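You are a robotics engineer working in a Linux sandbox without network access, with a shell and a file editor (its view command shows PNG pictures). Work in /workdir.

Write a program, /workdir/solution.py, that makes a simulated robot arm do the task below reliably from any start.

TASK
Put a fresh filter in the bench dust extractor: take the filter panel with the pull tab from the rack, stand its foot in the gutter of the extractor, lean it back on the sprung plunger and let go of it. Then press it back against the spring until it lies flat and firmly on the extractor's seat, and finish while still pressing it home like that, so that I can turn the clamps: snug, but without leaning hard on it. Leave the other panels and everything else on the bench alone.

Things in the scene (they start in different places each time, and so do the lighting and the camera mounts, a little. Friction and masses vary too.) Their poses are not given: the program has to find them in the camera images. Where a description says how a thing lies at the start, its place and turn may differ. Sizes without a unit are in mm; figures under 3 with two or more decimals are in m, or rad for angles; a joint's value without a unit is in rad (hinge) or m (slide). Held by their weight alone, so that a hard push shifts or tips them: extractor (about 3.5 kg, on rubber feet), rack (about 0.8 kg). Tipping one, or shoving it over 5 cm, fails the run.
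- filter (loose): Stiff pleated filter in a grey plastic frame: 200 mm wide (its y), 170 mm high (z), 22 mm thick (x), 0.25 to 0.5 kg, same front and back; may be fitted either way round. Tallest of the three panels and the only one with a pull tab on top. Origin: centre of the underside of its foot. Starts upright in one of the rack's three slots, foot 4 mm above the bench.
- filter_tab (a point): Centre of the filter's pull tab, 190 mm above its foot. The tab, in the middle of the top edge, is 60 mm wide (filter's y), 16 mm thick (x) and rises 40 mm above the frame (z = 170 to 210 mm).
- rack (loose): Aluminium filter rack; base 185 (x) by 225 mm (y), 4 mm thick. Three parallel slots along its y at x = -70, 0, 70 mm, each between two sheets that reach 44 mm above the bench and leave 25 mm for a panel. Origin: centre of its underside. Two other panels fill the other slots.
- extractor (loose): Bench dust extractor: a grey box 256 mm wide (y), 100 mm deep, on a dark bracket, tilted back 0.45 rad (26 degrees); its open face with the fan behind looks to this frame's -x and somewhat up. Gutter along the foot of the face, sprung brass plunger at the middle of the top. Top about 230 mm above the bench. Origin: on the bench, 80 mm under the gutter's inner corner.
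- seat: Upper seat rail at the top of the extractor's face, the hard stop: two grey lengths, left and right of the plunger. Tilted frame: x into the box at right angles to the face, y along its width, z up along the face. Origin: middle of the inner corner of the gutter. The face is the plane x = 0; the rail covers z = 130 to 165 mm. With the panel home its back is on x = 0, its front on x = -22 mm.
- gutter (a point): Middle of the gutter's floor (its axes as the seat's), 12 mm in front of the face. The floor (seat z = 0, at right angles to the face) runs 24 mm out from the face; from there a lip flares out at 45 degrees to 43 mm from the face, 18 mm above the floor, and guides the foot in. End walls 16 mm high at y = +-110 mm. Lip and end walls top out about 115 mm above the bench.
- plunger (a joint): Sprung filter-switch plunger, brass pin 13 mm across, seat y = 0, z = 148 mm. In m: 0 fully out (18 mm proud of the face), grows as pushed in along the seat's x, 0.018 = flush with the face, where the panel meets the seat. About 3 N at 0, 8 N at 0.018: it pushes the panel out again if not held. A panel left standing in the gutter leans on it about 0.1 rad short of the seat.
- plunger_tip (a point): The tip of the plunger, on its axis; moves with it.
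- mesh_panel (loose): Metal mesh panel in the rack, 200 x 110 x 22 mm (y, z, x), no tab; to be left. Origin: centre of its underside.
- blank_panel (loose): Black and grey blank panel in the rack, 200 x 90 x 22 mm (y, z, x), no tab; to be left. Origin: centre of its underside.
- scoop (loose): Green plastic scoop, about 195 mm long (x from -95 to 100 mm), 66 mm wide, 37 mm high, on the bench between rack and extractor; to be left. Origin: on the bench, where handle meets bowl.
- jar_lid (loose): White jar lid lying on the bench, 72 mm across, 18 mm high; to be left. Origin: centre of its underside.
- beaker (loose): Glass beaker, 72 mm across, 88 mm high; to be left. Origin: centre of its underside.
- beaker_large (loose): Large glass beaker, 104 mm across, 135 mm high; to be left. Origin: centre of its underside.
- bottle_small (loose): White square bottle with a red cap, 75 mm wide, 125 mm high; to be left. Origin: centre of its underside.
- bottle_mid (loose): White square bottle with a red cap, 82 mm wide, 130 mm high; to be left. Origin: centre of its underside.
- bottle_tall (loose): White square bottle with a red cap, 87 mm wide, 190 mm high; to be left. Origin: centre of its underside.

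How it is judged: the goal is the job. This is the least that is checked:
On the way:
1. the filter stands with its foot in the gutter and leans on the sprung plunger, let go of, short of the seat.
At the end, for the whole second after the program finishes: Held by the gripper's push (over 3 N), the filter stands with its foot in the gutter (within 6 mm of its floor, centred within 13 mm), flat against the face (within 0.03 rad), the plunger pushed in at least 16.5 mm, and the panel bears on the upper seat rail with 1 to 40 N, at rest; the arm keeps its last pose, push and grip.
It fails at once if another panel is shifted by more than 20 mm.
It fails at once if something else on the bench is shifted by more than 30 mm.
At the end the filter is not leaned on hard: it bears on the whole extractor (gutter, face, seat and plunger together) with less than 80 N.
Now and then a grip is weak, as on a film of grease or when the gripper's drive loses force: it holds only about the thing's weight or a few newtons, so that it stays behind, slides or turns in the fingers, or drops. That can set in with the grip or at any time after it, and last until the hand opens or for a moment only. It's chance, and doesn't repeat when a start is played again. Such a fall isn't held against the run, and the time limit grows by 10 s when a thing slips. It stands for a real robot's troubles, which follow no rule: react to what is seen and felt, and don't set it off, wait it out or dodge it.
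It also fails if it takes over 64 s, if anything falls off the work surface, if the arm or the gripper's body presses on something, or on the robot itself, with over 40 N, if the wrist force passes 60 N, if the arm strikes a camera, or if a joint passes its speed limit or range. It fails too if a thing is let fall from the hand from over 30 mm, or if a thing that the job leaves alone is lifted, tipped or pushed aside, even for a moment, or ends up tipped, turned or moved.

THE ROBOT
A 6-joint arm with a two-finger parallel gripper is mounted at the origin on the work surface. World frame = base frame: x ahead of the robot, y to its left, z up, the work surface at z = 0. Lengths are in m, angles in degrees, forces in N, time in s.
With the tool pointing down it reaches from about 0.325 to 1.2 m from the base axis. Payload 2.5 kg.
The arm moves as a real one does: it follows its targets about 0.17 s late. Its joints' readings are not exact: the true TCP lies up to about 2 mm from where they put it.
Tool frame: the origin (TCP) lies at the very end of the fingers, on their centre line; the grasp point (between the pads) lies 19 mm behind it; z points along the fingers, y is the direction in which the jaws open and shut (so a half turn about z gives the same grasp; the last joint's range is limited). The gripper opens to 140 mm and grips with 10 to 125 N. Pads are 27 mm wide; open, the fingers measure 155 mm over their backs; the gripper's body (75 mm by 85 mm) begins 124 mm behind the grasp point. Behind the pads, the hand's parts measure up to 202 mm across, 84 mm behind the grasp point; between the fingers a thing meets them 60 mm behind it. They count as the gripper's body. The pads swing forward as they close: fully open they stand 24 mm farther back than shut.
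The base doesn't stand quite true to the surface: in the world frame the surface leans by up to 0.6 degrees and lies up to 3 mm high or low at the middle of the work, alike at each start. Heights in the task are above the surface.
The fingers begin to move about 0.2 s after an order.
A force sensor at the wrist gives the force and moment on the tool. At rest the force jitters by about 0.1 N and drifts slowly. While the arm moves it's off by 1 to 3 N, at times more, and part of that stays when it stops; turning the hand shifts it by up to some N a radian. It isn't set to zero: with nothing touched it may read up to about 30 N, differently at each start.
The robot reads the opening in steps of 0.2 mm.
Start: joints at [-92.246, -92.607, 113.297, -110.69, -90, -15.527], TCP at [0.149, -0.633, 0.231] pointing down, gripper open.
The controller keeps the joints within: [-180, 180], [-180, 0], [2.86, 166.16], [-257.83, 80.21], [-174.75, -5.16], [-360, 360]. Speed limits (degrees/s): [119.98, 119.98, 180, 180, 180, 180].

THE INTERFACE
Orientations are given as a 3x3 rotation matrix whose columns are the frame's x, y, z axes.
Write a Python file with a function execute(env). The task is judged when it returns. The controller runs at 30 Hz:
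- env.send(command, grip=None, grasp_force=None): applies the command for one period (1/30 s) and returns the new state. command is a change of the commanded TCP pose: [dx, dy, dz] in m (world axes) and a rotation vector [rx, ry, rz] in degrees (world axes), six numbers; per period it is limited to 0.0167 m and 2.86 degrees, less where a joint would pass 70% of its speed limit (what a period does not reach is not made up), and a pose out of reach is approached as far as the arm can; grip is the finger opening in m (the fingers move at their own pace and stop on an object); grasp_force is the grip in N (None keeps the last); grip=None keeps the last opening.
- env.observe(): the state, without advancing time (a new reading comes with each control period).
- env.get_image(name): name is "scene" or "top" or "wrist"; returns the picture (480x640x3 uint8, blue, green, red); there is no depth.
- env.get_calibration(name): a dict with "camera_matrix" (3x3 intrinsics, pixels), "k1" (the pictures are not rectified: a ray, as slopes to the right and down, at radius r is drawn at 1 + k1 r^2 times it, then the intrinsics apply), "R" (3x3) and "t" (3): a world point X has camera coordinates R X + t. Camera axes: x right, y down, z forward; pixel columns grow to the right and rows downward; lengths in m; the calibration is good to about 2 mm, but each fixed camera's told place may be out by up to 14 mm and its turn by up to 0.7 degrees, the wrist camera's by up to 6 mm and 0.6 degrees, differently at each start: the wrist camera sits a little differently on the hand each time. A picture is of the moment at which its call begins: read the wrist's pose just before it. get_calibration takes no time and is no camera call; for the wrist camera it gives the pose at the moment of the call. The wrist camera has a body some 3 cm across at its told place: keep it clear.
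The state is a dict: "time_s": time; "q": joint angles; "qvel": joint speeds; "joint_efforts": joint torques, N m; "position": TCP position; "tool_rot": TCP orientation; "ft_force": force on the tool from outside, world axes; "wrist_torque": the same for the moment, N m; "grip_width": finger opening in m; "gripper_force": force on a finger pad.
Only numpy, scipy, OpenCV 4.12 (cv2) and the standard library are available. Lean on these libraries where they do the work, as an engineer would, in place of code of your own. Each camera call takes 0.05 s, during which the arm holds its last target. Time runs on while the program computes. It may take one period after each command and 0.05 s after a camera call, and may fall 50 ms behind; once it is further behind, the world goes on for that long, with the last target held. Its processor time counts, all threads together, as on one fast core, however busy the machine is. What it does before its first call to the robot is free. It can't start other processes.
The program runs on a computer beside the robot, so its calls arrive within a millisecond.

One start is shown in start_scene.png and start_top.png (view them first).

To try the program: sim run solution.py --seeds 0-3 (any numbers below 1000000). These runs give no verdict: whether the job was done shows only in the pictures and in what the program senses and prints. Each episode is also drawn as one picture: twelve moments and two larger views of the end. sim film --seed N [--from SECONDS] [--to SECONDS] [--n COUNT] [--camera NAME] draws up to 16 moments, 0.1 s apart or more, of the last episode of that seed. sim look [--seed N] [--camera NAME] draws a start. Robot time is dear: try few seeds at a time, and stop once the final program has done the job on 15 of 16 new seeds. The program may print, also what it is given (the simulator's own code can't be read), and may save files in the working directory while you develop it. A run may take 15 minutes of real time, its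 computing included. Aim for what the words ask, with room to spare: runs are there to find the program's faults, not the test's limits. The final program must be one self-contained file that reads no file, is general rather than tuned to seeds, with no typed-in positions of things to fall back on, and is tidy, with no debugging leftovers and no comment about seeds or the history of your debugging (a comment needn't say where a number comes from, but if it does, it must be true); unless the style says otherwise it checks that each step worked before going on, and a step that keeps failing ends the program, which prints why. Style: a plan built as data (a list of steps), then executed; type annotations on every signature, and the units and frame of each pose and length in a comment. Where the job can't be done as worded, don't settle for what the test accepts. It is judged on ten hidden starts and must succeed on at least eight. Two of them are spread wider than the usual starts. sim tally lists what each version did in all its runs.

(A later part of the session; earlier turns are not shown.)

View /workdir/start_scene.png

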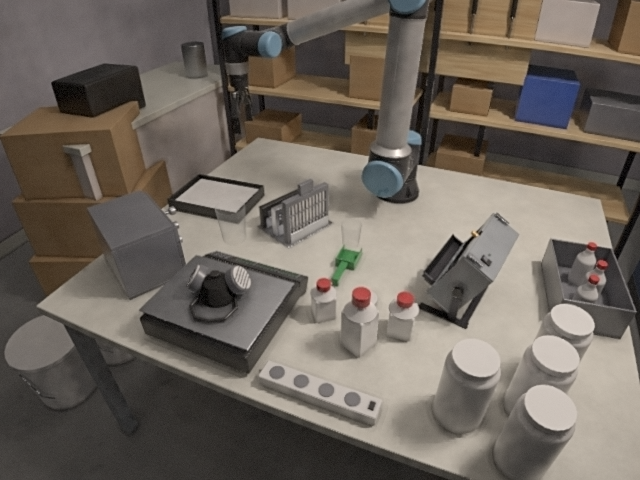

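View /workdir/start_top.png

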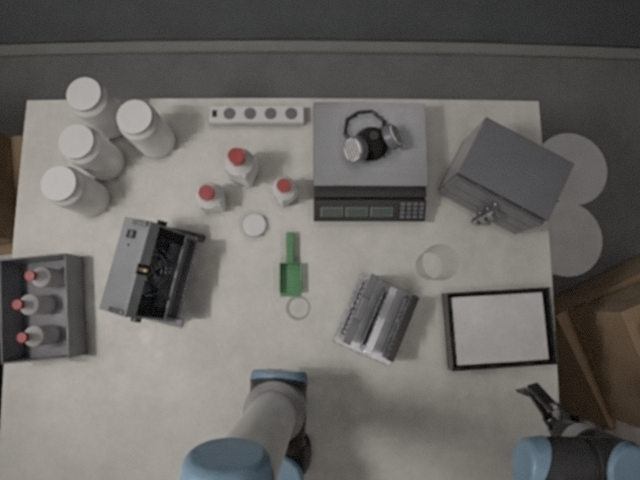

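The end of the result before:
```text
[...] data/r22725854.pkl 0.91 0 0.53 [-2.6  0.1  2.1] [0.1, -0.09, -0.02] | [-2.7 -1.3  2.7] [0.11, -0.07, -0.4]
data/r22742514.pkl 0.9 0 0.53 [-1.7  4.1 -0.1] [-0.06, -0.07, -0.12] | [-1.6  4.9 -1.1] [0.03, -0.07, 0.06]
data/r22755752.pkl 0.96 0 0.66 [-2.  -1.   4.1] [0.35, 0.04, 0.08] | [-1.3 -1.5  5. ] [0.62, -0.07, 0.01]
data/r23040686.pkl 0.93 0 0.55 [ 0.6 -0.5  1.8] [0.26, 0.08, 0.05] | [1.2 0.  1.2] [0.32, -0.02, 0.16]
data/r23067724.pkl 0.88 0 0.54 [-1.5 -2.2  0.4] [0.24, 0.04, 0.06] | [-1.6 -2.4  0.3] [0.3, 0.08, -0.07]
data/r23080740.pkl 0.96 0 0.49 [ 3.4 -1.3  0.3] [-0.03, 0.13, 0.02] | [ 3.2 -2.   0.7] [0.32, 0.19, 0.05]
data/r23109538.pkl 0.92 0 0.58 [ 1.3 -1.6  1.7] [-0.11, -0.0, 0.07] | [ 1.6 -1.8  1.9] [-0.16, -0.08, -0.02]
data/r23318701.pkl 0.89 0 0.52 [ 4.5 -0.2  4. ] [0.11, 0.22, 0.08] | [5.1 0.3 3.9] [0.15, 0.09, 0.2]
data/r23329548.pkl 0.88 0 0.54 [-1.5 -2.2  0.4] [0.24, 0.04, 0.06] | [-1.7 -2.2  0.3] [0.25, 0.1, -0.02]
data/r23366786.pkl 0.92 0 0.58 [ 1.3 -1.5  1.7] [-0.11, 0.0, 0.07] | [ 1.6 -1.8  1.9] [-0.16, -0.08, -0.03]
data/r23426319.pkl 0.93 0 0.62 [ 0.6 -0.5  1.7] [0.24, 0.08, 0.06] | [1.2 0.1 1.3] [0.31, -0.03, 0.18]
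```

```bash
cd /workdir; cat solution.py | sed -n 1,420p; awk 'length>120{print FILENAME": "FNR": "length}' solution.py; python3 -m pyflakes solution.py
```

```bash
cd /workdir; sed -n '421,$p' solution.py
```

```text
"""Put a fresh filter into the bench dust extractor and hold it pressed home.

Conventions: lengths in m, angles in rad, forces in N, times in s, unless a comment says
otherwise. A pose is a 4x4 matrix that takes points from the thing's own frame into the world
(robot base) frame, unless a comment names another. The thing frames are those of the task.
"""
from __future__ import annotations

from dataclasses import dataclass, field, replace
from itertools import chain
from typing import Any, Callable, Iterable, Iterator, Sequence

import cv2
import numpy as np
from scipy.ndimage import map_coordinates
from scipy.optimize import differential_evolution, least_squares
from scipy.spatial.transform import Rotation

Array = np.ndarray
Triple = Sequence[float]
MM = 1e-3


# ------------------------------------------------------------------------------- geometry

def pose(xyz: Triple = (0, 0, 0), rotvec: Triple = (0, 0, 0)) -> Array:
    """Pose from a place (m) and a rotation vector (rad), both in the parent frame."""
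    out = np.eye(4)
    out[:3, :3] = Rotation.from_rotvec(np.array(rotvec, float)).as_matrix()
    out[:3, 3] = xyz
    return out


def inverse(frame: Array) -> Array:
    return np.linalg.inv(frame)


def transform(frame: Array, points: Array) -> Array:
    """Points (m) of `frame`, expressed in its parent frame."""
    return points @ frame[:3, :3].T + frame[:3, 3]


def shifted(frame: Array, offset: Triple) -> Array:
    """`frame` moved by `offset` (m, axes of its parent frame)."""
    return pose(offset) @ frame


def turn_of(frame: Array) -> Array:
    """Rotation vector (rad) of a pose."""
    return Rotation.from_matrix(frame[:3, :3]).as_rotvec()


def yaw_of(frame: Array) -> float:
    """Turn (rad) about the vertical, read from the frame's y axis."""
    return float(np.arctan2(-frame[0, 1], frame[1, 1]))


def between(start: Array, end: Array, share: float) -> Array:
    """The pose that lies `share` (0..1) of the way from one pose to another."""
    out = pose(rotvec=turn_of(end @ inverse(start)) * share) @ start
    out[:3, 3] = start[:3, 3] + (end[:3, 3] - start[:3, 3]) * share
    return out


def pointing(frame: Array, point: Triple, tilt: float) -> Array:
    """TCP pose at `point` (m, in `frame`) with the jaws across the frame's y and the camera on the
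    side away from the base; it points along the frame's -z, tilted `tilt` rad towards its +x."""
    side = 1.0 if frame[0, 1] > 0 else -1.0
    down = np.array([[0, side, 0, 0], [side, 0, 0, 0], [0, 0, -1, 0], [0, 0, 0, 1]])
    return frame @ pose(point, (0, -tilt, 0)) @ down


def levelled(frame: Array) -> Array:
    """Pose at the place of `frame` and with its yaw, but with z straight up."""
    return pose(frame[:3, 3], (0, 0, yaw_of(frame)))


def at_height(frame: Array, height: float) -> Array:
    """`frame` moved up or down to world z = `height` (m)."""
    return shifted(frame, (0, 0, height - frame[2, 3]))


# --------------------------------------------------------------------------------- things

@dataclass(frozen=True)
class Model:
    """Wire model of a thing, in m in its own frame."""
    edges: Array   # (n, 2, 3): the two ends of each straight edge
    solids: Array  # (m, 2, 3): opposite corners of the boxes that can hide an edge


def mirrored(pairs_mm: Iterable[tuple[Triple, Triple]], axes: Sequence[int]) -> Array:
    """Point pairs given in mm, with their mirror images in the given axes; result in m."""
    pairs = np.array(list(pairs_mm), float).reshape(-1, 2, 3)
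    for axis in axes:
        images = pairs * np.where(np.arange(3) == axis, -1, 1)
        own_image = np.all(images == pairs[:, ::-1], axis=(1, 2))
        pairs = np.concatenate([pairs, images[~own_image]])
    return pairs * MM


# Filter frame, mm: top and ends of the frame, top and ends of the tab, rim of the pleats.
# The outer edges are rounded, so they show about half a millimetre inside the stated sizes.
FILTER = Model(
    mirrored([((10.6, -99.6, 169.6), (10.6, 99.6, 169.6)), ((-10.6, 99.6, 169.6), (10.6, 99.6, 169.6)),
              ((10.6, 99.6, 45), (10.6, 99.6, 169.6)),
              ((7.6, -29.6, 209.6), (7.6, 29.6, 209.6)), ((-7.6, 29.6, 209.6), (7.6, 29.6, 209.6)),
              ((7.6, 29.6, 170), (7.6, 29.6, 209.6)),
              ((10.6, -85.5, 151.5), (10.6, 85.5, 151.5)), ((10.6, 85.5, 45), (10.6, 85.5, 151.5))], (0, 1)),
    mirrored([((-10.6, -99.6, 0), (10.6, 99.6, 169.6)), ((-7.6, -29.6, 169), (7.6, 29.6, 209.6))], ()))

# The same with its foot, which the rack and the gutter hide, for a filter that has fallen.
WHOLE_FILTER = Model(
    np.concatenate([FILTER.edges, mirrored([((10.6, -99.6, 0.4), (10.6, 99.6, 0.4)),
                                            ((10.6, 99.6, 0.4), (10.6, 99.6, 45)),
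                                            ((10.6, -85.5, 18.5), (10.6, 85.5, 18.5))], (0, 1))]),
    FILTER.solids)

# Seat frame, mm: top of the box, upper rail with its notch, rim of the opening, gutter lip.
EXTRACTOR = Model(
    mirrored([((100, -128, 165), (100, 128, 165)), ((0, 128, 165), (100, 128, 165)),
              ((0, 13, 165), (0, 128, 165)), ((0, 13, 130), (0, 128, 130)),
              ((0, 128, 130), (0, 128, 165)), ((0, 13, 130), (0, 13, 165)),
              ((6, -122, 20), (6, 122, 20)), ((6, 122, 20), (6, 122, 130)),
              ((-43, -114, 17), (-43, 114, 17))], (1,)),
    mirrored([((0, -128, 130), (100, 128, 165)), ((6, -128, -30), (100, 128, 130)),
              ((0, -128, -30), (6, 128, 20))], ()))

# Tool frame, mm: outline of the pads of the fully open gripper, as the wrist camera sees them.
OPEN_PADS = Model(
    mirrored([((-13.5, 70, -24), (13.5, 70, -24)), ((13.5, 77.5, -24), (13.5, 77.5, -64)),
              ((-13.5, 70, -24), (-13.5, 70, -64))], (1,)),
    mirrored([], ()))

# Seat frame, mm: boxes round the extractor's body and gutter that the hand must stay out of.
EXTRACTOR_BULK = mirrored([((-3, -148, -100), (103, 148, 168)), ((-45, -117, -10), (0, 117, 20))], ())

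TAB = np.array([0, 0, 0.190])                          # m, filter frame
FILTER_MIDDLE = np.array([0, 0, 0.085])                # m, filter frame
TAB_THICKNESS, TAB_WIDTH = 0.016, 0.060                # m, along the filter's x and y
SLIP = 0.0045                                          # m the held filter's foot must move to count
SEAT_IN_EXTRACTOR = pose((0, 0, 0.080), (0, 0.45, 0))  # seat frame in the extractor frame
PLUNGER_IN_SEAT = np.array([-0.006, 0, 0.148])         # m, middle of what shows of the pin
FILTER_IN_RACK = pose((0, 0, 0.004))                   # filter frame above its spot on the bench
WORK_CENTRE, WORK_RADIUS = np.array([0.55, 0.0]), 0.55  # m, world xy: the arm's reach ahead of it


# --------------------------------------------------------------------------------- vision

@dataclass
class View:
    """One picture with the camera that took it."""
    colour: Array     # blue, green, red
    light: Array      # logarithm of the brightness
    intrinsics: Array  # 3x3, pixels
    k1: float
    camera: Array     # camera pose
    tool: Array       # tool pose when the picture was taken
    rows: int = 480   # how many rows, from the top, the gripper leaves free

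    def project(self, points: Array) -> Array:
        """Pixels (column, row) of world points (m)."""
        local = (points - self.camera[:3, 3]) @ self.camera[:3, :3]
        rays = local[..., :2] / np.maximum(local[..., 2:], 0.01)
        radius2 = np.minimum(np.sum(rays ** 2, axis=-1, keepdims=True), 2.0)
        return rays * (1 + self.k1 * radius2) * np.diag(self.intrinsics)[:2] + self.intrinsics[:2, 2]

    def remounted(self, move: Array) -> View:
        """This view with the camera moved by `move` (pose in the camera's frame)."""
        return replace(self, camera=self.camera @ move)

    def within(self, frame: Array) -> View:
        """This view with `frame` (a pose) in place of the world frame."""
        return replace(self, camera=inverse(frame) @ self.camera, tool=inverse(frame) @ self.tool)

    def plan(self, picture: Array, xy: Array, height: float) -> Array:
        """`picture` (this view's colour or light) redrawn on the grid of world `xy` at z = height (m)."""
        pixels = self.project(np.dstack([xy, np.full(xy.shape[:2], height)])).astype(np.float32)
        return cv2.remap(picture, pixels, None, cv2.INTER_LINEAR, borderMode=cv2.BORDER_REPLICATE)


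def make_view(image: Array, calibration: dict[str, Any], tool: Array) -> View:
    grey = cv2.cvtColor(image, cv2.COLOR_BGR2GRAY).astype(np.float32)
    world_in_camera = np.eye(4)
    world_in_camera[:3, :3], world_in_camera[:3, 3] = calibration["R"], calibration["t"]
    return View(image, np.log(cv2.GaussianBlur(grey, (0, 0), 0.8) + 20), np.array(calibration["camera_matrix"]),
                float(calibration["k1"]), inverse(world_in_camera), tool)


def plan_grid(centre: Array, count: int, cell: float) -> Array:
    """World xy (m) of the cells of a plan, as View.plan lays them out."""
    steps = (np.arange(count) - (count - 1) / 2) * cell
    return np.dstack(np.meshgrid(steps, steps)) + centre[:2]


def best_cells(score: Array, xy: Array, apart: float, count: int) -> list[tuple[int, ...]]:
    """Indices of the highest cells of a plan that lie at least `apart` m from each other."""
    cells = []
    for _ in range(count):
        cells.append(np.unravel_index(np.argmax(score), score.shape))
        score = np.where(np.linalg.norm(xy - xy[cells[-1]], axis=2) < apart, -np.inf, score)
    return cells


def search(views: Sequence[View], edges: Array, centre: Array, radius: float, cell: float,
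           yaws: Array, peaks: int = 1) -> list[tuple[float, Array]]:
    """For each yaw (rad), the `peaks` best places on the bench for a thing whose `edges` (m, in a
    frame that stands level on the bench) run along its x or y. Looks `radius` m about world xy
    `centre` in steps of `cell` m. Returns (score 0..1, pose), best first."""
    spans = np.abs(edges[:, 1] - edges[:, 0])
    edges, spans = (a[spans[:, 2] < 0.5 * spans[:, :2].max(axis=1)] for a in (edges, spans))
    middles = edges.mean(axis=1).round(4)
    reach = round(radius / cell)
    count = 2 * (reach + round(np.hypot(*np.abs(edges[..., :2]).max(axis=(0, 1))) / cell)) + 1
    half = count // 2
    xy = plan_grid(centre, count, cell)
    plans = {z: [view.plan(view.light, xy, z) for view in views] for z in set(middles[:, 2])}
    offsets = plan_grid(np.zeros(2), 2 * reach + 1, cell)
    found = []
    for yaw in yaws:
        turn = cv2.getRotationMatrix2D((half, half), float(np.degrees(yaw)), 1.0)
        turned = {z: [cv2.warpAffine(p, turn, (count, count), borderMode=cv2.BORDER_REPLICATE) for p in ps]
                  for z, ps in plans.items()}
        total = np.zeros((2 * reach + 1, 2 * reach + 1), np.float32)
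        for middle, span in zip(middles, spans):
            along_x = int(span[0] > span[1])
            length = round(span[:2].max() / cell) | 1
            column, row = half + np.round(middle[:2] / cell).astype(int)
            for plan in turned[middle[2]]:
                step = cv2.Sobel(plan, cv2.CV_32F, 1 - along_x, along_x, ksize=1)
                step = cv2.blur(np.clip(step, -0.15, 0.15), (length, 1) if along_x else (1, length))
                step = cv2.dilate(np.abs(step[row - reach:row + reach + 1, column - reach:column + reach + 1]),
                                  np.ones((3, 3), np.uint8))
                total += np.sqrt(step / 0.15)
        total = cv2.blur(total, (3, 3)) / (len(edges) * len(views))
        for index in best_cells(total, offsets, 0.018, peaks):
            found.append((float(total[index]), pose((*centre[:2], 0), (0, 0, yaw)) @ pose((*offsets[index], 0))))
    return sorted(found, key=lambda item: -item[0])


def brass_spots(view: View, centre: Array, radius: float, height: float, count: int) -> list[Array]:
    """World xy (m) of small yellow spots on a dark ground, taken to be `height` m up, within
    `radius` m of world xy `centre`; best first."""
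    cell = 0.003  # m
    xy = plan_grid(centre, 2 * round(radius / cell) + 1, cell)
    blue, green, red = cv2.split(view.plan(view.colour, xy, height).astype(np.float32))
    yellow = np.minimum(red - blue, 2 * (green - blue))
    spot = cv2.morphologyEx(cv2.GaussianBlur(yellow, (0, 0), 1.2), cv2.MORPH_TOPHAT, np.ones((11, 11), np.uint8))
    score = spot / (cv2.blur(green, (21, 21)) + 10) * (np.linalg.norm(xy - centre[:2], axis=2) < radius)
    return [xy[index] for index in best_cells(score, xy, 0.05, count)]


def stripe_field(light: Array, blurs: Sequence[float], full_step: float) -> list[Array]:
    """For each blur (pixels), the local edge direction as a complex number whose angle is twice
    that of the slope, and whose size nears 1 among parallel edges of `full_step` or more."""
    slope = cv2.Sobel(light, cv2.CV_32F, 1, 0, ksize=1) + 1j * cv2.Sobel(light, cv2.CV_32F, 0, 1, ksize=1)
    stripe = np.clip(np.abs(slope) / full_step - 0.4, 0, 1) * np.exp(2j * np.angle(slope))
    return [cv2.GaussianBlur(np.dstack([stripe.real, stripe.imag]), (0, 0), blur) @ np.array([1, 1j])
            for blur in blurs]


def striped_places(view: View, avoid: Array, count: int) -> list[Array]:
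    """Poses of the patches that show parallel edges across a rack's whole width, with y along the
    stripes, clear of the thing at world point `avoid` (m); best first."""
    centre, radius = WORK_CENTRE, WORK_RADIUS - 0.1
    cell, height, slot_pitch = 0.003, 0.08, 0.065  # m
    xy = plan_grid(centre, 2 * round((radius + 0.1) / cell) + 1, cell)
    plan = view.plan(view.light, xy, height)
    near, wide = stripe_field(plan, (0.018 / cell, 0.055 / cell), 0.04)
    across = np.exp(0.5j * np.angle(wide))
    rows, columns = np.indices(plan.shape)

    def stripes_at(y: float) -> Array:
        """How striped the three slots are, y m along them from each cell."""
        offsets = [across * complex(x, y) / cell for x in (-slot_pitch, 0, slot_pitch)]
        there = [map_coordinates(near, (rows + o.imag, columns + o.real), order=0) for o in offsets]
        return np.sqrt(np.clip((np.array(there) / across ** 2).real, 0.03, 0.5)).mean(axis=0)

    score = stripes_at(-0.06) + stripes_at(0) + stripes_at(0.06) - stripes_at(-0.14) - stripes_at(0.14)
    score -= 1.5 * np.maximum(np.linalg.norm(xy, axis=2) - 0.6, 0)  # of two alike, the nearer first
    score[(np.linalg.norm(xy - centre[:2], axis=2) > radius) | (np.linalg.norm(xy - avoid[:2], axis=2) < 0.19)] = -np.inf
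    return [pose((*xy[index], 0), (0, 0, np.angle(across[index]))) for index in best_cells(score, xy, 0.2, count)]

def edge_pieces(model: Model) -> Array:
    """The model's edges cut into pieces: (n, 5 points, 3), m, own frame. Short edges get shorter
    pieces, so that the long ones do not outvote them."""
    pieces = []
    for start, end in model.edges:
        count = max(1, round(np.sqrt(np.linalg.norm(end - start) / 0.004)))
        shares = (np.arange(count)[:, None] + np.linspace(0.15, 0.85, 5)) / count
        pieces.append(start + shares[..., None] * (end - start))
    return np.concatenate(pieces)


def in_sight(model: Model, points: Array, eye: Array) -> Array:
    """Which points the model's own solids leave visible from `eye` (m, model frame)."""
    seen = np.ones(len(points), bool)
    for low, high in model.solids:
        crossings = (np.array([low + 0.3 * MM, high - 0.3 * MM])[:, None] - points) / (eye - points + 1e-12)
        seen &= np.maximum(crossings.min(axis=0).max(axis=1), 0) >= crossings.max(axis=0).min(axis=1)
    return seen


def match_edges(view: View, model: Model, pieces: Array, place: Array, reach: float) -> tuple[Array, ...]:
    """For each visible piece of the model at `place`, the brightness step within `reach` pixels.
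    Returns piece middles (m, own frame), image normals, step positions along them (pixels)
    and weights 0..1."""
    pixels = view.project(transform(place, pieces))
    along = pixels[:, -1] - pixels[:, 0]
    usable = (in_sight(model, pieces[:, 2], transform(inverse(place), view.camera[:3, 3]))
              & np.all((pixels > 5) & (pixels < (view.light.shape[1] - 5, view.rows - 5)), axis=(1, 2))
              & (np.linalg.norm(along, axis=1) > 4))
    pixels, along = pixels[usable], along[usable]
    normals = along[:, ::-1] * (1, -1) / np.linalg.norm(along, axis=1, keepdims=True)
    offsets = np.arange(-reach - 1, reach + 1.01, 0.25)
    probes = pixels[:, :, None] + offsets[:, None] * normals[:, None, None]
    profile = np.exp(map_coordinates(view.light, (probes[..., 1], probes[..., 0]), order=1, mode="nearest"))
    profile = profile.mean(axis=1) / profile.mean(axis=(1, 2))[:, None]
    steps, offsets = np.abs(profile[:, 6:] - profile[:, :-6]), offsets[3:-3]
    peaks = steps[:, 1:-1] * ((steps[:, 1:-1] >= steps[:, 2:]) & (steps[:, 1:-1] >= steps[:, :-2]))
    best = np.argmax(np.sqrt(peaks) * np.exp(-0.5 * (offsets[1:-1] / reach) ** 2), axis=1)
    weights = np.clip(peaks[np.arange(len(best)), best] / 0.05 - 0.3, 0, 1)
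    return pieces[usable, 2], normals, np.sum(pixels[:, 2] * normals, axis=1) + offsets[1:-1][best], weights


@dataclass
class Sighting:
    """A thing in some views: where it is thought to be, and how far that may be out."""
    views: Sequence[View]
    model: Model
    place: Array             # pose of the model
    spread: Sequence[float]  # along (m) and about (rad) the model's x, y, z
    support: float = 0.0     # share of the visible edges that a fit found where it puts them


def fit(sightings: Sequence[Sighting], reaches: Sequence[float] = (8, 5, 3, 2),
        mount_spread: Sequence[float] = (0,) * 6) -> Array:
    """Pull the models onto the edges in their views, updating each `place` and `support`.
    `reaches` are the search widths (pixels) of the rounds. The camera may move on its mount by
    about `mount_spread` (m, rad); returns that move as a pose in the camera's own frame."""
    pieces = [edge_pieces(sighting.model) for sighting in sightings]
    spreads = np.array([sighting.spread for sighting in sightings] + [mount_spread], float)
    free = spreads > 0
    change = np.zeros(free.sum())  # in units of the spreads

    def arrange(units: Array) -> tuple[list[tuple[int, View]], list[Array], Array]:
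        steps = np.zeros(spreads.shape)
        steps[free] = units * spreads[free]
        *moves, mount = (pose(step[:3], step[3:]) for step in steps)
        return ([(i, view.remounted(mount)) for i, sighting in enumerate(sightings) for view in sighting.views],
                [sighting.place @ move for sighting, move in zip(sightings, moves)], mount)

    def errors(units: Array) -> Array:
        views, places, _ = arrange(units)
        return np.concatenate([np.sum(view.project(transform(places[i], points)) * normals, axis=1) - positions
                               for (i, view), (points, normals, positions, _) in zip(views, matches)])

    def residuals(units: Array, outlier: float) -> Array:
        """Edge errors, levelling off beyond `outlier` pixels, and the distance from the guesses."""
        return np.r_[weights * outlier * np.arctan(errors(units) / outlier), units]

    for reach in reaches:
        views, places, _ = arrange(change)
        matches = [match_edges(view, sightings[i].model, pieces[i], places[i], reach) for i, view in views]
        weights = np.concatenate([match[3] for match in matches])
        change = least_squares(residuals, change, args=(reach / 3,), max_nfev=8).x
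    views, places, mount = arrange(change)
    owners = np.concatenate([np.full(len(match[3]), i) for (i, _), match in zip(views, matches)])
    found = (weights > 0.1) & (np.abs(errors(change)) < 1.5)
    for i, sighting in enumerate(sightings):
        sighting.place, sighting.support = places[i], found[owners == i].sum() / max(np.sum(owners == i), 10)
    return mount


def find_extractor(view: View) -> tuple[float, Array]:
    """Score and rough pose of the seat, from a view of the whole bench."""
    plunger = transform(SEAT_IN_EXTRACTOR, PLUNGER_IN_SEAT)
    seat_under_plunger = shifted(SEAT_IN_EXTRACTOR, (-plunger[0], 0, 0))
    lid_and_opening = np.array([[(x, y, z) for y in np.linspace(-0.1, 0.1, 12)]
                                for x, z in ((0.05, 0.165), (0, 0.075))])  # m, seat frame
    best = (0.0, np.eye(4))
    for spot in brass_spots(view, WORK_CENTRE, WORK_RADIUS, plunger[2], 3):
        for score, place in search([view], transform(seat_under_plunger, EXTRACTOR.edges), spot,
                                   0.012, 0.004, np.radians(np.arange(0, 360, 3))):
            seat = place @ seat_under_plunger
            pixels = view.project(transform(seat, lid_and_opening))
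            lid, opening = map_coordinates(view.light, (pixels[..., 1], pixels[..., 0]), order=1).mean(axis=1)
            best = max(best, (score + 0.3 * float(np.clip(lid - opening, -0.5, 0.5)), seat), key=lambda b: b[0])
        if best[0] > 0.85:
            break
    return best


def find_in_hand(view: View, held: Array, inertia: float = 0.0) -> Array:
    """Where the filter is between the pads, given that it was at `held` (pose in the tool frame)
    and can only have slid or turned in its own plane. A clear move must explain the picture
    better than staying does, by `inertia` on a scale of 0..1."""
    view = view.within(view.tool @ held)
    side = np.sign(view.camera[1, 3])
    # Middles of the crosswise edges on top of frame and tab, and of the tab's root (mm, filter frame).
    marks = np.array([(0, y * side, z) for y, z in
                      ((99.6, 169.6), (-99.6, 169.6), (29.6, 209.6), (-29.6, 209.6), (30, 170))]) * MM
    turns, aside, down = (grid.ravel() for grid in np.meshgrid(
        np.radians(np.arange(-10, 10.1, 0.5)), np.arange(-8, 8.1, 0.5) * MM, np.arange(-6, 32) * MM))
    rotations = Rotation.from_rotvec(np.outer(turns, (1, 0, 0))).as_matrix()
    origins = TAB - rotations @ TAB + np.c_[np.zeros_like(down), aside, -down]
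    step = cv2.blur(np.abs(cv2.blur(cv2.Sobel(view.light, cv2.CV_32F, 0, 1, ksize=1), (15, 1))), (1, 3))
    pixels = view.project(np.einsum("nij,ej->nei", rotations, marks) + origins[:, None])
    seen = np.tanh(map_coordinates(step, (pixels[..., 1], pixels[..., 0]), order=1) / 0.08).mean(axis=1)
    moved = np.abs(origins).max(axis=1) > SLIP
    best = np.argmax(seen - np.linalg.norm([1.2 * turns, 12 * aside, 4 * down], axis=0) - inertia * moved)
    return held @ pose(origins[best], (turns[best], 0, 0))


def pleated_places(views: Sequence[View], near: Array) -> list[Array]:
    """Filter poses that lay its window over the pleats in the views, about world xy `near` (m):
    one place, with the tab at either end."""
    # Probes on the upper face (m, from its middle): pleats, then the plain frame above and below
    # them, then the frame's top and bottom edges, whose stripes run the other way.
    groups = [([(y, z) for y in np.linspace(-80, 80, 7) for z in (-58, -42, -12, 12, 42, 58)], 1.0),
solution.py: 281: 121
solution.py: 434: 122
solution.py: 436: 121
```

```text
              ([(y, z) for y in (-116, 116) for z in (-50, -17, 17, 50)], -0.25),
              ([(y, z) for y in np.linspace(-85, 85, 6) for z in (-84, -76, 76, 84)], -0.5)]
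    probes = np.array([(11, y, z) for points, _ in groups for y, z in points]) * MM
    weights = np.concatenate([np.full(len(points), weight / len(points)) for points, weight in groups])
    fields = [stripe_field(view.light, [2.5], 0.08)[0] for view in views]

    def cost(trials: Array) -> Array:
        rotations = Rotation.from_euler("ZXY", trials[3:].T).as_matrix()
        points = np.einsum("nij,pj->npi", rotations, probes) + trials[:3].T[:, None]
        total = 0.0
        for view, stripes in zip(views, fields):
            pixels = view.project(points)
            along = (view.project(points[:, 0] + 0.01 * rotations[..., 2]) - pixels[:, 0]) @ np.array([1, 1j])
            seen = map_coordinates(stripes, (pixels[..., 1], pixels[..., 0]), order=0) * (pixels[..., 1] < view.rows + 40)
            facing = np.sum((view.camera[:3, 3] - trials[:3].T) * rotations[..., 0], axis=1)
            total = total + (seen * np.exp(-2j * np.angle(along))[:, None]).real @ weights * np.clip(facing / 0.15, 0, 1)
        return total

    bounds = [(near[0] - 0.2, near[0] + 0.2), (near[1] - 0.25, near[1] + 0.25), (0.01, 0.2),
              (-np.pi, np.pi), (-0.5, 0.5), (-1.8, 0)]  # middle (m); yaw, roll, lean (rad)
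    best = differential_evolution(cost, bounds, strategy="randtobest1bin", popsize=40, maxiter=70, tol=0.005,
                                  polish=False, vectorized=True, updating="deferred").x
    middle = pose(best[:3], Rotation.from_euler("ZXY", best[3:]).as_rotvec())
    return [middle @ pose(rotvec=(flip, 0, 0)) @ pose((0, 0, -0.085)) for flip in (0, np.pi)]


def standing_places(views: Sequence[View], near: Array, cell: float, yaws: Array, lean: float,
                    count: int) -> list[Array]:
    """The `count` likeliest distinct poses of a filter that stands on the bench about world xy
    `near`, `lean` rad off upright; `cell` (m) and `yaws` (rad) are the steps of the search."""
    stance = FILTER_IN_RACK @ pose(rotvec=(0, lean, 0))
    places: list[Array] = []
    for _, spot in search(views, transform(stance, FILTER.edges), near, 0.17, cell, yaws, 5):
        if all(np.linalg.norm(spot[:2, 3] - place[:2, 3]) > 0.012 for place in places):
            places.append(spot @ stance)
    return places[:count]


def fallen_places(views: Sequence[View], near: Array, yaw: float) -> Iterator[Array]:
    """Rough poses for a filter that was turned `yaw` rad when it fell about world xy `near` (m)."""
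    yaws = yaw + np.radians(np.arange(-30, 31, 3))
    yield from standing_places(views, near, 0.003, yaws, 0, 4)
    for lean in (-0.15, 0.15, -0.3, 0.3):
        yield from pleated_places(views, near)
        yield from standing_places(views, near, 0.003, yaws, lean, 4)


def best_fit(guesses: Iterable[Sighting]) -> Sighting:
    """Of several guesses at one thing, the one that fits its views best, or the first beyond doubt."""
    tried = []
    for sighting in guesses:
        fit([sighting], (10, 6, 3, 2))
        tried.append(sighting)
        if sighting.support > 0.85:
            break
    return max(tried, key=lambda sighting: sighting.support)


def open_pads(views: Sequence[View]) -> Sighting:
    """The fully open pads in wrist views. Their place is known, so they tie the camera to the tool."""
    return Sighting([replace(view.within(view.tool), rows=480) for view in views],
                    OPEN_PADS, np.eye(4), (0.0007, 0, 0.001, 0, 0, 0))


# ------------------------------------------------------------------------------------ arm

PERIOD = 1 / 30      # s
OPEN = 0.140         # m, finger opening
GRIP_FORCE = 80.0    # N
FULL_FORCE = 125.0   # N, for a grip that gives or that carries the filter sideways
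SENSOR = np.array([0, 0, -0.36])  # m, tool frame: the point about which the wrist moment is read


class StepFailed(Exception):
    """A step did not have its effect; `resume` names the step to go on from (None: the same)."""

    def __init__(self, reason: str, resume: str | None = None) -> None:
        super().__init__(reason)
        self.resume = resume


class Arm:
    """Moves the TCP and reads the sensors."""

    def __init__(self, env: Any) -> None:
        self.env = env
        self.state = env.observe()
        self.target = self.tool       # commanded TCP pose
        self.grip_force = GRIP_FORCE  # N, commanded
        self.mount = np.eye(4)        # true pose of the wrist camera in its told frame

    @property
    def tool(self) -> Array:
        """Measured TCP pose."""
        out = np.eye(4)
        out[:3, :3], out[:3, 3] = self.state["tool_rot"], self.state["position"]
        return out

    @property
    def force(self) -> Array:
        """Wrist force (N, world axes), not zeroed."""
        return np.array(self.state["ft_force"])

    @property
    def width(self) -> float:
        """Finger opening (m)."""
        return float(self.state["grip_width"])

    @property
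    def pinching(self) -> bool:
        """Whether something is between the closed fingers."""
        return self.width > 0.008

    @property
    def grip_is_firm(self) -> bool:
        return self.pinching and self.state["gripper_force"] > 0.88 * self.grip_force

    def moment_about(self, point: Array) -> Array:
        """Moment (N m, world axes) of the wrist reading about world `point` (m), not zeroed."""
        return self.state["wrist_torque"] + np.cross(transform(self.tool, SENSOR) - point, self.force)

    def send(self, target: Array, grip: float | None = None) -> None:
        """One control period towards TCP pose `target` and finger opening `grip` (m). If a firm
        grip gives by itself, squeeze harder at once."""
        was_firm = self.grip_is_firm
        command = np.r_[target[:3, 3] - self.target[:3, 3], np.degrees(turn_of(target @ inverse(self.target)))]
        self.state = self.env.send(command, grip=grip, grasp_force=self.grip_force)
        self.target = target
        if was_firm and not self.grip_is_firm and grip is None:
            self.grip_force = FULL_FORCE

    def rest(self, seconds: float) -> Array:
        """Hold the target; returns the mean force (N, world axes) of the last 0.15 s."""
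        forces = []
        for _ in range(round(seconds / PERIOD)):
            self.send(self.target)
            forces.append(self.force)
        return np.mean(forces[-5:], axis=0)

    def settle(self) -> None:
        """Wait until the arm has caught up with its target."""
        for count in range(30):
            self.send(self.target)
            if count > 5 and np.abs(self.state["qvel"]).max() < 0.4:
                break

    def glide(self, goal: Array, speed: float = 0.25, stop: Callable[[], bool] | None = None) -> bool:
        """Straight, smooth move to TCP pose `goal` at a mean `speed` (m/s), turning at up to
        2.8 rad per metre of it. Returns False if `stop` ended it early."""
        start = self.target
        way = max(np.linalg.norm(goal[:3, 3] - start[:3, 3]), np.linalg.norm(turn_of(goal @ inverse(start))) / 2.8)
        for share in np.linspace(0, 1, int((way / speed + 0.25) / PERIOD) + 2)[1:]:
            self.send(between(start, goal, share * share * (3 - 2 * share)))
            if stop is not None and stop():
                return False
        return True

    def move(self, goal: Array, speed: float = 0.25) -> None:
        """Go to TCP pose `goal` through free space and make up what the controller cut short."""
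        for _ in range(3):
            self.glide(goal, speed)
            self.settle()
            miss = inverse(goal) @ self.tool
            if np.linalg.norm(miss[:3, 3]) < 1 * MM and np.linalg.norm(turn_of(miss)) < 0.005:
                return
            self.target, speed = self.tool, speed / 2
        raise StepFailed("the arm cannot reach the pose it needs")

    def halt(self) -> None:
        """Take the target back to where the arm is, as fast as the controller allows."""
        start, here = self.target, self.tool
        count = int(np.linalg.norm(here[:3, 3] - start[:3, 3]) / 0.012) + 1
        for share in np.arange(1, count + 1) / count:
            self.send(between(start, here, share))

    def feel(self, direction: Array, distance: float, speed: float, limit: float, free: Array) -> bool:
        """Creep along world `direction` at `speed` (m/s) for at most `distance` m, until the force
        against it is `limit` N more than the reading `free`. Returns whether it met that force."""
        for _ in range(round(distance / (speed * PERIOD))):
            if (free - self.force) @ direction > limit:
                return True
            self.send(shifted(self.target, direction * speed * PERIOD))
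        return False

    def set_fingers(self, opening: float) -> None:
        """Move the fingers towards `opening` (m) and wait until they stop."""
        widths = []
        while len(widths) < 12 or (np.ptp(widths[-4:]) > 0.3 * MM and len(widths) < 75):
            self.send(self.target, opening)
            widths.append(self.width)

    def look(self, name: str = "wrist", rows: int = 330) -> View:
        """Take a picture; for the wrist camera, `rows` says how much of it the fingers leave free."""
        self.state = self.env.observe()
        calibration = self.env.get_calibration(name)
        view = make_view(self.env.get_image(name), calibration, self.tool)
        return replace(view.remounted(self.mount), rows=rows) if name == "wrist" else view

    def viewpoint(self, frame: Array, point: Triple, tilt: float, distance: float) -> Array:
        """TCP pose that shows the wrist camera `point` (m, in `frame`) from `distance` m, a little
        above the picture's middle, with the tool tilted by `tilt` as in `pointing`."""
        calibration = self.env.get_calibration("wrist")
        eye = transform(inverse(self.tool), -np.array(calibration["R"]).T @ calibration["t"])
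        sight = eye + distance * np.array([-0.15, 0, 0.99])  # m, tool frame
        return pointing(frame, point, tilt) @ pose(-sight)


# ------------------------------------------------------------------------------------ job

TRAVEL_HEIGHT = 0.33     # m, world z of the empty TCP between stations
CARRY_HEIGHT = 0.385     # m, world z of the loaded TCP: the filter's foot clears the bottles
GRASP_HEIGHT = 0.176     # m, filter z of the TCP: the pads cover most of the tab
ENTRY_LEAN = 0.22        # rad short of the seat while the foot goes in, clear of the plunger
REST_LEAN = 0.118        # rad short of the seat with the filter leaning on the plunger
PUSH_HEIGHT = 0.130      # m, seat z of the TCP while pressing: the fingers bear over the rail
PUSH_TILT = 1.05         # rad between the tool and the seat's -z while pressing
PUSH_FORCE = 16.5        # N along the seat's x, about twice what the plunger takes
PUSH_STIFFNESS = 16e3    # N/m, of arm and fingers against the seat
HOME_X = -0.025          # m, seat x of the TCP with the filter home
# Share of a model's edges that must be found: the freer a search, the more it finds by chance.
SUPPORT_EXPECTED, SUPPORT_SEARCHED, SUPPORT_FALLEN = 0.6, 0.7, 0.77
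# How far the filter may be from a guess, along (m) and about (rad) its own x, y, z.
UPRIGHT_SPREAD = (0.004, 0.004, 0.003, 0.003, 0.002, 0.03)
LEANING_SPREAD = (0.002, 0.006, 0.003, 0.01, 0.02, 0.01)
FALLEN_SPREAD = (0.008, 0.008, 0.008, 0.07, 0.07, 0.07)
MOUNT_SPREAD = (0.003, 0.003, 0.003, 0.005, 0.005, 0.005)  # the same for the wrist camera


@dataclass
class Job:
    """What is known so far."""
    arm: Arm
    racks: list[Array] = field(default_factory=list)  # rough poses of the rack, yet to be looked at
    seat: Array | None = None        # pose of the seat
    filter: Sighting | None = None   # the filter where it last stood or lay
    held: Array | None = None        # filter pose in the tool frame
    held_seen: Array | None = None   # the same as the wrist camera reads it; None if it cannot


def standing(seat: Array, lean: float, x: float = -0.012, z: float = 0.0) -> Array:
    """Filter pose `lean` rad short of the seat, with the middle of its foot at seat x (m) and the
    foot's lowest edge z m above the gutter's floor."""
    return seat @ pose((x, 0, z + 0.011 * np.sin(lean)), (0, -lean, 0))


def leans_on_plunger(job: Job) -> bool:
    """Whether the filter was last seen standing in the gutter as it should, either way round."""
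    place = inverse(standing(job.seat, REST_LEAN)) @ job.filter.place
    return bool(np.all(np.abs(transform(place, TAB) - TAB) < (0.008, 0.011, 0.006))
                and abs(place[0, 3]) < 0.015 and abs(place[2, 1]) < 0.04)


def hand_is_blocked(seat: Array, grasp: Array, opening: float) -> bool:
    """Whether the hand, `opening` m open, would touch the extractor or the bench on its way to TCP
    pose `grasp`."""
    fingers = [(x, y * (opening / 2 + 0.008), -z) for x in (-0.014, 0.014) for y in (-1, 1)
               for z in np.arange(0, 0.2, 0.01)]
    links = [(x, y, -z) for x in (-0.02, 0.02) for y in np.linspace(-0.08, 0.08, 5) for z in np.arange(0.1, 0.2, 0.01)]
    points = transform(inverse(seat) @ grasp, np.array(fingers + links))  # m, seat frame
    bench = (seat @ inverse(SEAT_IN_EXTRACTOR))[2, 3]  # m, world z
    return grasp[2, 3] < bench + 0.002 or any(
        np.all((points > low) & (points < high), axis=1).any() for low, high in EXTRACTOR_BULK)


def grasp_for(job: Job) -> tuple[Array, float]:
    """TCP pose on the filter's tab and the tab's size (m) between the jaws: by its faces if the
    filter stands, from straight above by its ends if the filter has fallen over."""
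    place = job.filter.place
    if place[2, 2] > np.cos(0.55):
        grasp, width = pointing(place, (0, 0, GRASP_HEIGHT), 0), TAB_THICKNESS
    else:
        if place[2, 0] < 0:
            place = place @ pose(rotvec=(0, 0, np.pi))
        lean = min(np.arctan2(place[2, 0], place[2, 2]), np.pi / 2)
        tip = (-0.010 * np.sin(lean) ** 2, 0, 0.174 + 0.0135 * np.sin(lean))  # m, filter frame
        grasp, width = place @ pose(tip, (0, lean, 0)) @ pose(rotvec=(np.pi, 0, 0)), TAB_WIDTH
    for short in (0, 0.003, 0.006, 0.010):  # m less deep
        if not hand_is_blocked(job.seat, grasp @ pose((0, 0, -short)), width + 0.024):
            return grasp @ pose((0, 0, -short)), width
    raise StepFailed("the hand has no room at the tab")


def holding(job: Job, place: Array) -> Array:
    """TCP pose that puts the held filter at pose `place`, turned whichever way round keeps the
    tool more upright or, that being equal, the camera away from the base."""
    options = [place @ pose(rotvec=(0, 0, turn)) @ inverse(job.held) for turn in (0, np.pi)]
    return max(options, key=lambda tool: 0.1 * tool[0, 0] - tool[2, 2])


def foot_height(job: Job) -> float:
    """Seat z (m) of the lowest edge of the held filter's foot."""
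    edges = transform(inverse(job.seat) @ job.arm.tool @ job.held, np.array([(-0.011, 0, 0), (0.011, 0, 0)]))
    return float(edges[:, 2].min())


def look_at(arm: Arm, spot: Array, tilts: Sequence[float], distance: float) -> list[View]:
    """Wrist views of the level pose `spot` from `distance` m, one for each tool tilt (rad)."""
    if arm.target[2, 3] < TRAVEL_HEIGHT - 0.04:
        arm.glide(at_height(arm.target, TRAVEL_HEIGHT))
    goals = [arm.viewpoint(spot, (0, 0, 0), tilt, distance) for tilt in tilts]
    views = []
    for goal in sorted(goals, key=lambda goal: np.linalg.norm(goal[:3, 3] - arm.target[:3, 3])):
        arm.move(goal)
        views.append(arm.look())
    return views


def let_go(arm: Arm) -> None:
    """Open the fingers and draw them back clear of the tab."""
    arm.set_fingers(max(arm.width, TAB_THICKNESS) + 0.028)
    arm.move(arm.target @ pose((0, 0, -0.075)), 0.15)


def has_slipped(job: Job) -> bool:
    """Look at the filter in the hand; if it has slid or turned, note how it sits now."""
    if job.held_seen is None:
        return False
    seen = find_in_hand(job.arm.look(), job.held_seen, 0.08)
    slip = inverse(job.held_seen) @ seen
    if np.abs(slip[:3, 3]).max() <= SLIP:
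        return False
    print(f"The filter has slipped: its foot is {-slip[2, 3] / MM:.0f} mm lower, {slip[1, 3] / MM:.0f} mm aside.")
    job.held, job.held_seen = job.held @ slip, seen
    return True


def check_not_dropped(job: Job) -> None:
    arm = job.arm
    if not arm.grip_is_firm:
        last_held = arm.tool @ job.held
        arm.rest(0.4)
        if not arm.pinching:
            job.filter.place = last_held
            raise StepFailed("the filter has left the fingers", "find the filter again")


def survey_bench(job: Job) -> None:
    """Rough places of the extractor and the rack, from the top camera."""
    view = job.arm.look("top")
    score, job.seat = find_extractor(view)
    if score < 0.75:
        raise StepFailed("no extractor in the top picture")
    job.racks = striped_places(view, transform(job.seat, np.array([0.03, 0, 0.08])), 3)


def locate_filter(job: Job) -> None:
    """Pick out the panel with the tab in two close views of the likeliest rack."""
    arm, rack = job.arm, job.racks.pop(0)
    views = look_at(arm, at_height(rack, 0.15), (-0.3, 0.3), 0.43)
    mount = fit([open_pads(views)], (14, 8, 4, 2), MOUNT_SPREAD)
    arm.mount, views = arm.mount @ mount, [view.remounted(mount) for view in views]
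    places = standing_places(views, rack[:2, 3], 0.0025, yaw_of(rack) + np.radians(np.arange(-12, 13, 1.5)), 0, 10)
    job.filter = best_fit([Sighting(views, FILTER, place, UPRIGHT_SPREAD) for place in places])
    if job.filter.support < SUPPORT_SEARCHED:
        raise StepFailed("no filter where the rack seemed to be")


def locate_seat(job: Job) -> None:
    """Measure the extractor in two close views, and with it the wrist camera's true place."""
    arm = job.arm
    views = look_at(arm, levelled(job.seat) @ pose((0.06, 0, 0.09)), (0.5, 0.0), 0.40)
    rough = job.seat @ inverse(SEAT_IN_EXTRACTOR)
    found = search(views, transform(SEAT_IN_EXTRACTOR, EXTRACTOR.edges), rough[:2, 3], 0.05, 0.0025,
                   yaw_of(rough) + np.radians(np.arange(-7, 7.1, 1)))
    extractor = best_fit([Sighting(views, EXTRACTOR, place @ SEAT_IN_EXTRACTOR, (0.004,) * 3 + (0.005, 0.005, 0.02))
                          for _, place in found[:3]])
    pads = open_pads([*job.filter.views, *views])
    mount = fit([extractor, job.filter, pads], (6, 3, 2), MOUNT_SPREAD)
    if extractor.support < SUPPORT_SEARCHED:
        raise StepFailed("the extractor's edges do not match its model")
    arm.mount, job.seat = arm.mount @ mount, extractor.place
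    job.filter.views = [view.remounted(mount) for view in job.filter.views]


def find_again(job: Job) -> str | None:
    """Look for the filter around the place where it was last, however it has come to rest."""
    job.arm.send(job.arm.target, OPEN)
    near = transform(job.filter.place, FILTER_MIDDLE)[:2]
    views = look_at(job.arm, pose((*near, 0.08), (0, 0, yaw_of(job.seat))), (-0.05, 0.5), 0.58)
    places = chain([standing(job.seat, REST_LEAN)], fallen_places(views, near, yaw_of(job.filter.place)))
    found = best_fit(Sighting(views, WHOLE_FILTER, place, FALLEN_SPREAD) for place in places)
    fit([found])
    if found.support < SUPPORT_FALLEN:
        raise StepFailed("the filter is not to be seen")
    job.filter = found
    return "check that it leans" if leans_on_plunger(job) else None


def grasp_tab(job: Job) -> None:
    """Take a last look from just above the tab, then close the fingers on it."""
    arm = job.arm
    grasp, width = grasp_for(job)
    above = grasp @ pose((0, 0, -0.094))
    arm.send(arm.target, width + 0.044)
    if above[2, 3] < 0.25:
        arm.glide(at_height(above, TRAVEL_HEIGHT))
    arm.move(above)
    view = arm.look(rows=380)
    # A filter that was put back has no earlier views, and may have moved along its slot.
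    slides = [0] if job.filter.views else [0, -0.008, 0.008, -0.016, 0.016]  # m, filter y
    close = best_fit(replace(job.filter, views=[view], place=job.filter.place @ pose((0, y, 0))) for y in slides)
    if close.support < SUPPORT_EXPECTED:
        raise StepFailed("the filter is not where it was", "find the filter again")
    if job.filter.views:
        close = best_fit([replace(job.filter, views=[*job.filter.views, view])])
    job.filter = close
    grasp, width = grasp_for(job)
    free = arm.rest(0.1)
    arm.send(arm.target, width + 0.024)
    speed = 0.1 if width == TAB_THICKNESS else 0.03  # m/s: a fallen filter has things close by
    if not arm.glide(grasp, speed, lambda: np.linalg.norm(arm.force - free) > 9):
        arm.halt()
        arm.move(above, 0.15)
        raise StepFailed("the fingers met something on the way to the tab", "find the filter again")
    arm.grip_force = GRIP_FORCE if width == TAB_THICKNESS else FULL_FORCE
    for opening in np.linspace(width + 0.010, width - 0.004, 10):
        arm.send(arm.target, opening)
    arm.set_fingers(0.0)
    if not arm.grip_is_firm or not width - 0.008 < arm.width < width + 0.001:
        resume = None if arm.pinching else "find the filter again"
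        let_go(arm)
        raise StepFailed("no firm grip on the tab", resume)
    job.held = inverse(arm.tool) @ job.filter.place
    job.held[1, 3] = 0.0  # the jaws centre the tab between them
    job.held_seen = find_in_hand(arm.look(), job.held) if width == TAB_THICKNESS else None


def lift_filter(job: Job) -> None:
    """Draw the filter out, a little at first. If the grip gives, put it back and grip anew."""
    arm, start = job.arm, job.arm.target
    out = -start[:3, 2]
    for lifted in (shifted(start, 0.015 * out), shifted(start, 0.06 * out), at_height(start, CARRY_HEIGHT)):
        arm.glide(lifted, 0.15, lambda: not arm.grip_is_firm)
        arm.settle()
        check_not_dropped(job)
        if has_slipped(job) or not arm.grip_is_firm:
            free = arm.force
            back = shifted(holding(job, job.filter.place), 0.006 * out)
            if arm.glide(back, 0.12, lambda: (arm.force - free) @ out > 8):
                arm.feel(-out, 0.010, 0.010, 4.0, free)
            arm.halt()
            let_go(arm)
            job.filter.views = []
            raise StepFailed("the grip does not hold", "grasp the tab")


def carry_filter(job: Job) -> None:
    """Bring the filter over the gutter."""
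    arm = job.arm
    goal = at_height(holding(job, standing(job.seat, ENTRY_LEAN, -0.032, 0.06)), CARRY_HEIGHT)
    route = [goal]
    if job.held_seen is None:  # held by the tab's ends: swing it round first, with the tool upright
        start, end = (np.arctan2(tool[0, 1], -tool[1, 1]) for tool in (arm.target, goal))
        route[:0] = [pose(goal[:3, 3], (0, 0, yaw)) @ pose(rotvec=(np.pi, 0, 0)) for yaw in ((start + end) / 2, end)]
    for waypoint in route:
        arm.glide(waypoint, stop=lambda: not arm.pinching)
        check_not_dropped(job)
    arm.move(goal)
    check_not_dropped(job)
    has_slipped(job)


def stand_in_gutter(job: Job) -> None:
    """Lower the foot into the gutter until the floor is felt."""
    arm = job.arm
    inward, along, up = job.seat[:3, :3].T
    mouth, low = standing(job.seat, ENTRY_LEAN, -0.019, 0.035), standing(job.seat, ENTRY_LEAN, -0.014, 0.006)
    arm.move(holding(job, mouth), 0.15)
    check_not_dropped(job)
    if has_slipped(job):
        arm.move(holding(job, mouth), 0.1)
    free, foot = arm.rest(0.17), low[:3, 3]
    free_moment = arm.moment_about(foot)
    way = foot - mouth[:3, 3]
    length = float(np.linalg.norm(way))
    if not arm.feel(way / length, length, 0.014, 5.0, free):
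        arm.feel(-up, 0.014, 0.006, 4.0, free)
    roll = (arm.moment_about(foot) - free_moment) @ inward  # N m; its sign tells which end of the foot touches
    arm.halt()
    arm.rest(0.3)
    check_not_dropped(job)
    if foot_height(job) > 0.008:
        arm.move(shifted(arm.tool, 0.03 * up), 0.1)
        if not has_slipped(job) and abs(roll) > 0.25:  # it stood on an end wall
            job.held = shifted(job.held, 0.008 * np.sign(roll) * along @ arm.tool[:3, :3])
        raise StepFailed("the foot stopped above the gutter's floor")


def lean_and_let_go(job: Job) -> None:
    """Tip the filter back about its foot onto the plunger, and open the fingers."""
    arm = job.arm
    free = arm.force
    arm.glide(holding(job, standing(job.seat, REST_LEAN, -0.013, foot_height(job) + 0.0005)), 0.05,
              lambda: (free - arm.force) @ job.seat[:3, 0] > 7)
    arm.settle()
    let_go(arm)


def check_leaning(job: Job) -> None:
    """See from above and from the front that the filter stands by itself, centred and on the floor."""
    arm = job.arm
    views = [arm.look(rows=380)]
    arm.send(arm.target, 0.0)
    arm.move(arm.viewpoint(job.seat, (-0.03, 0, 0.12), PUSH_TILT, 0.35))
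    views.append(arm.look())
    job.filter = best_fit([Sighting(views, FILTER, standing(job.seat, REST_LEAN) @ pose((0, y, 0)), LEANING_SPREAD)
                           for y in (0, -0.007, 0.007)])
    if job.filter.support < SUPPORT_EXPECTED:
        raise StepFailed("the filter is not seen on the plunger", "find the filter again")
    if not leans_on_plunger(job):
        raise StepFailed("the filter does not stand right", "grasp the tab")


def press_home(job: Job) -> None:
    """Push with the shut fingertips, through the spring's travel, until the seat rail takes load."""
    arm, inward = job.arm, job.seat[:3, 0]
    arm.move(pointing(job.seat, (HOME_X - 0.023, 0, PUSH_HEIGHT), PUSH_TILT), 0.15)
    free = arm.rest(0.3)
    arm.feel(inward, 0.018, 0.010, 11.0, free)
    arm.feel(inward, 0.012, 0.002, 13.0, free)
    push = (free - arm.rest(0.4)) @ inward
    for _ in range(6):
        if abs(push - PUSH_FORCE) < 1.0:
            break
        arm.send(shifted(arm.target, inward * np.clip((PUSH_FORCE - push) / PUSH_STIFFNESS, -0.0004, 0.0004)))
        push = (free - arm.rest(0.4)) @ inward
    depth = transform(inverse(job.seat), arm.tool[:3, 3])[0]
    if abs(push - PUSH_FORCE) > 3.0 or abs(depth - HOME_X) > 0.004:
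        arm.move(shifted(arm.tool, -0.04 * inward), 0.05)
        raise StepFailed(f"no hard stop at the seat ({push:.0f} N at {depth / MM:.0f} mm)", "check that it leans")
    print(f"The filter is home: pressing with {push:.1f} N, {(HOME_X - depth) / MM:+.1f} mm from the expected stop.")


# ----------------------------------------------------------------------------------- plan

@dataclass(frozen=True)
class Step:
    name: str
    action: Callable[[Job], str | None]  # may return the name of the step to go on from
    tries: int = 3
    recovery: bool = False               # run only when a failed step asks for it


PLAN = [
    Step("survey the bench", survey_bench),
    Step("locate the filter", locate_filter),
    Step("locate the seat", locate_seat),
    Step("find the filter again", find_again, recovery=True),
    Step("grasp the tab", grasp_tab),
    Step("lift the filter", lift_filter),
    Step("carry the filter", carry_filter),
    Step("stand it in the gutter", stand_in_gutter),
    Step("lean it and let go", lean_and_let_go),
    Step("check that it leans", check_leaning),
    Step("press it home", press_home),
]


def execute(env: Any) -> None:
    """Work through PLAN. A failed step is repeated, or resumed as it asks, up to its tries."""
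    job = Job(Arm(env))
    names = [step.name for step in PLAN]
    failures = dict.fromkeys(names, 0)
    index = 0
    while index < len(PLAN):
        step = PLAN[index]
        try:
            following = step.action(job)
        except StepFailed as failure:
            failures[step.name] += 1
            print(f"At {job.arm.state['time_s']:.1f} s, could not {step.name}: {failure}.")
            if failures[step.name] >= step.tries:
                print(f"Giving up after {step.tries} tries.")
                return
            following = failure.resume or step.name
        if following is not None:
            index = names.index(following)
        else:
            index = next((i for i in range(index + 1, len(PLAN)) if not PLAN[i].recovery), len(PLAN))
```

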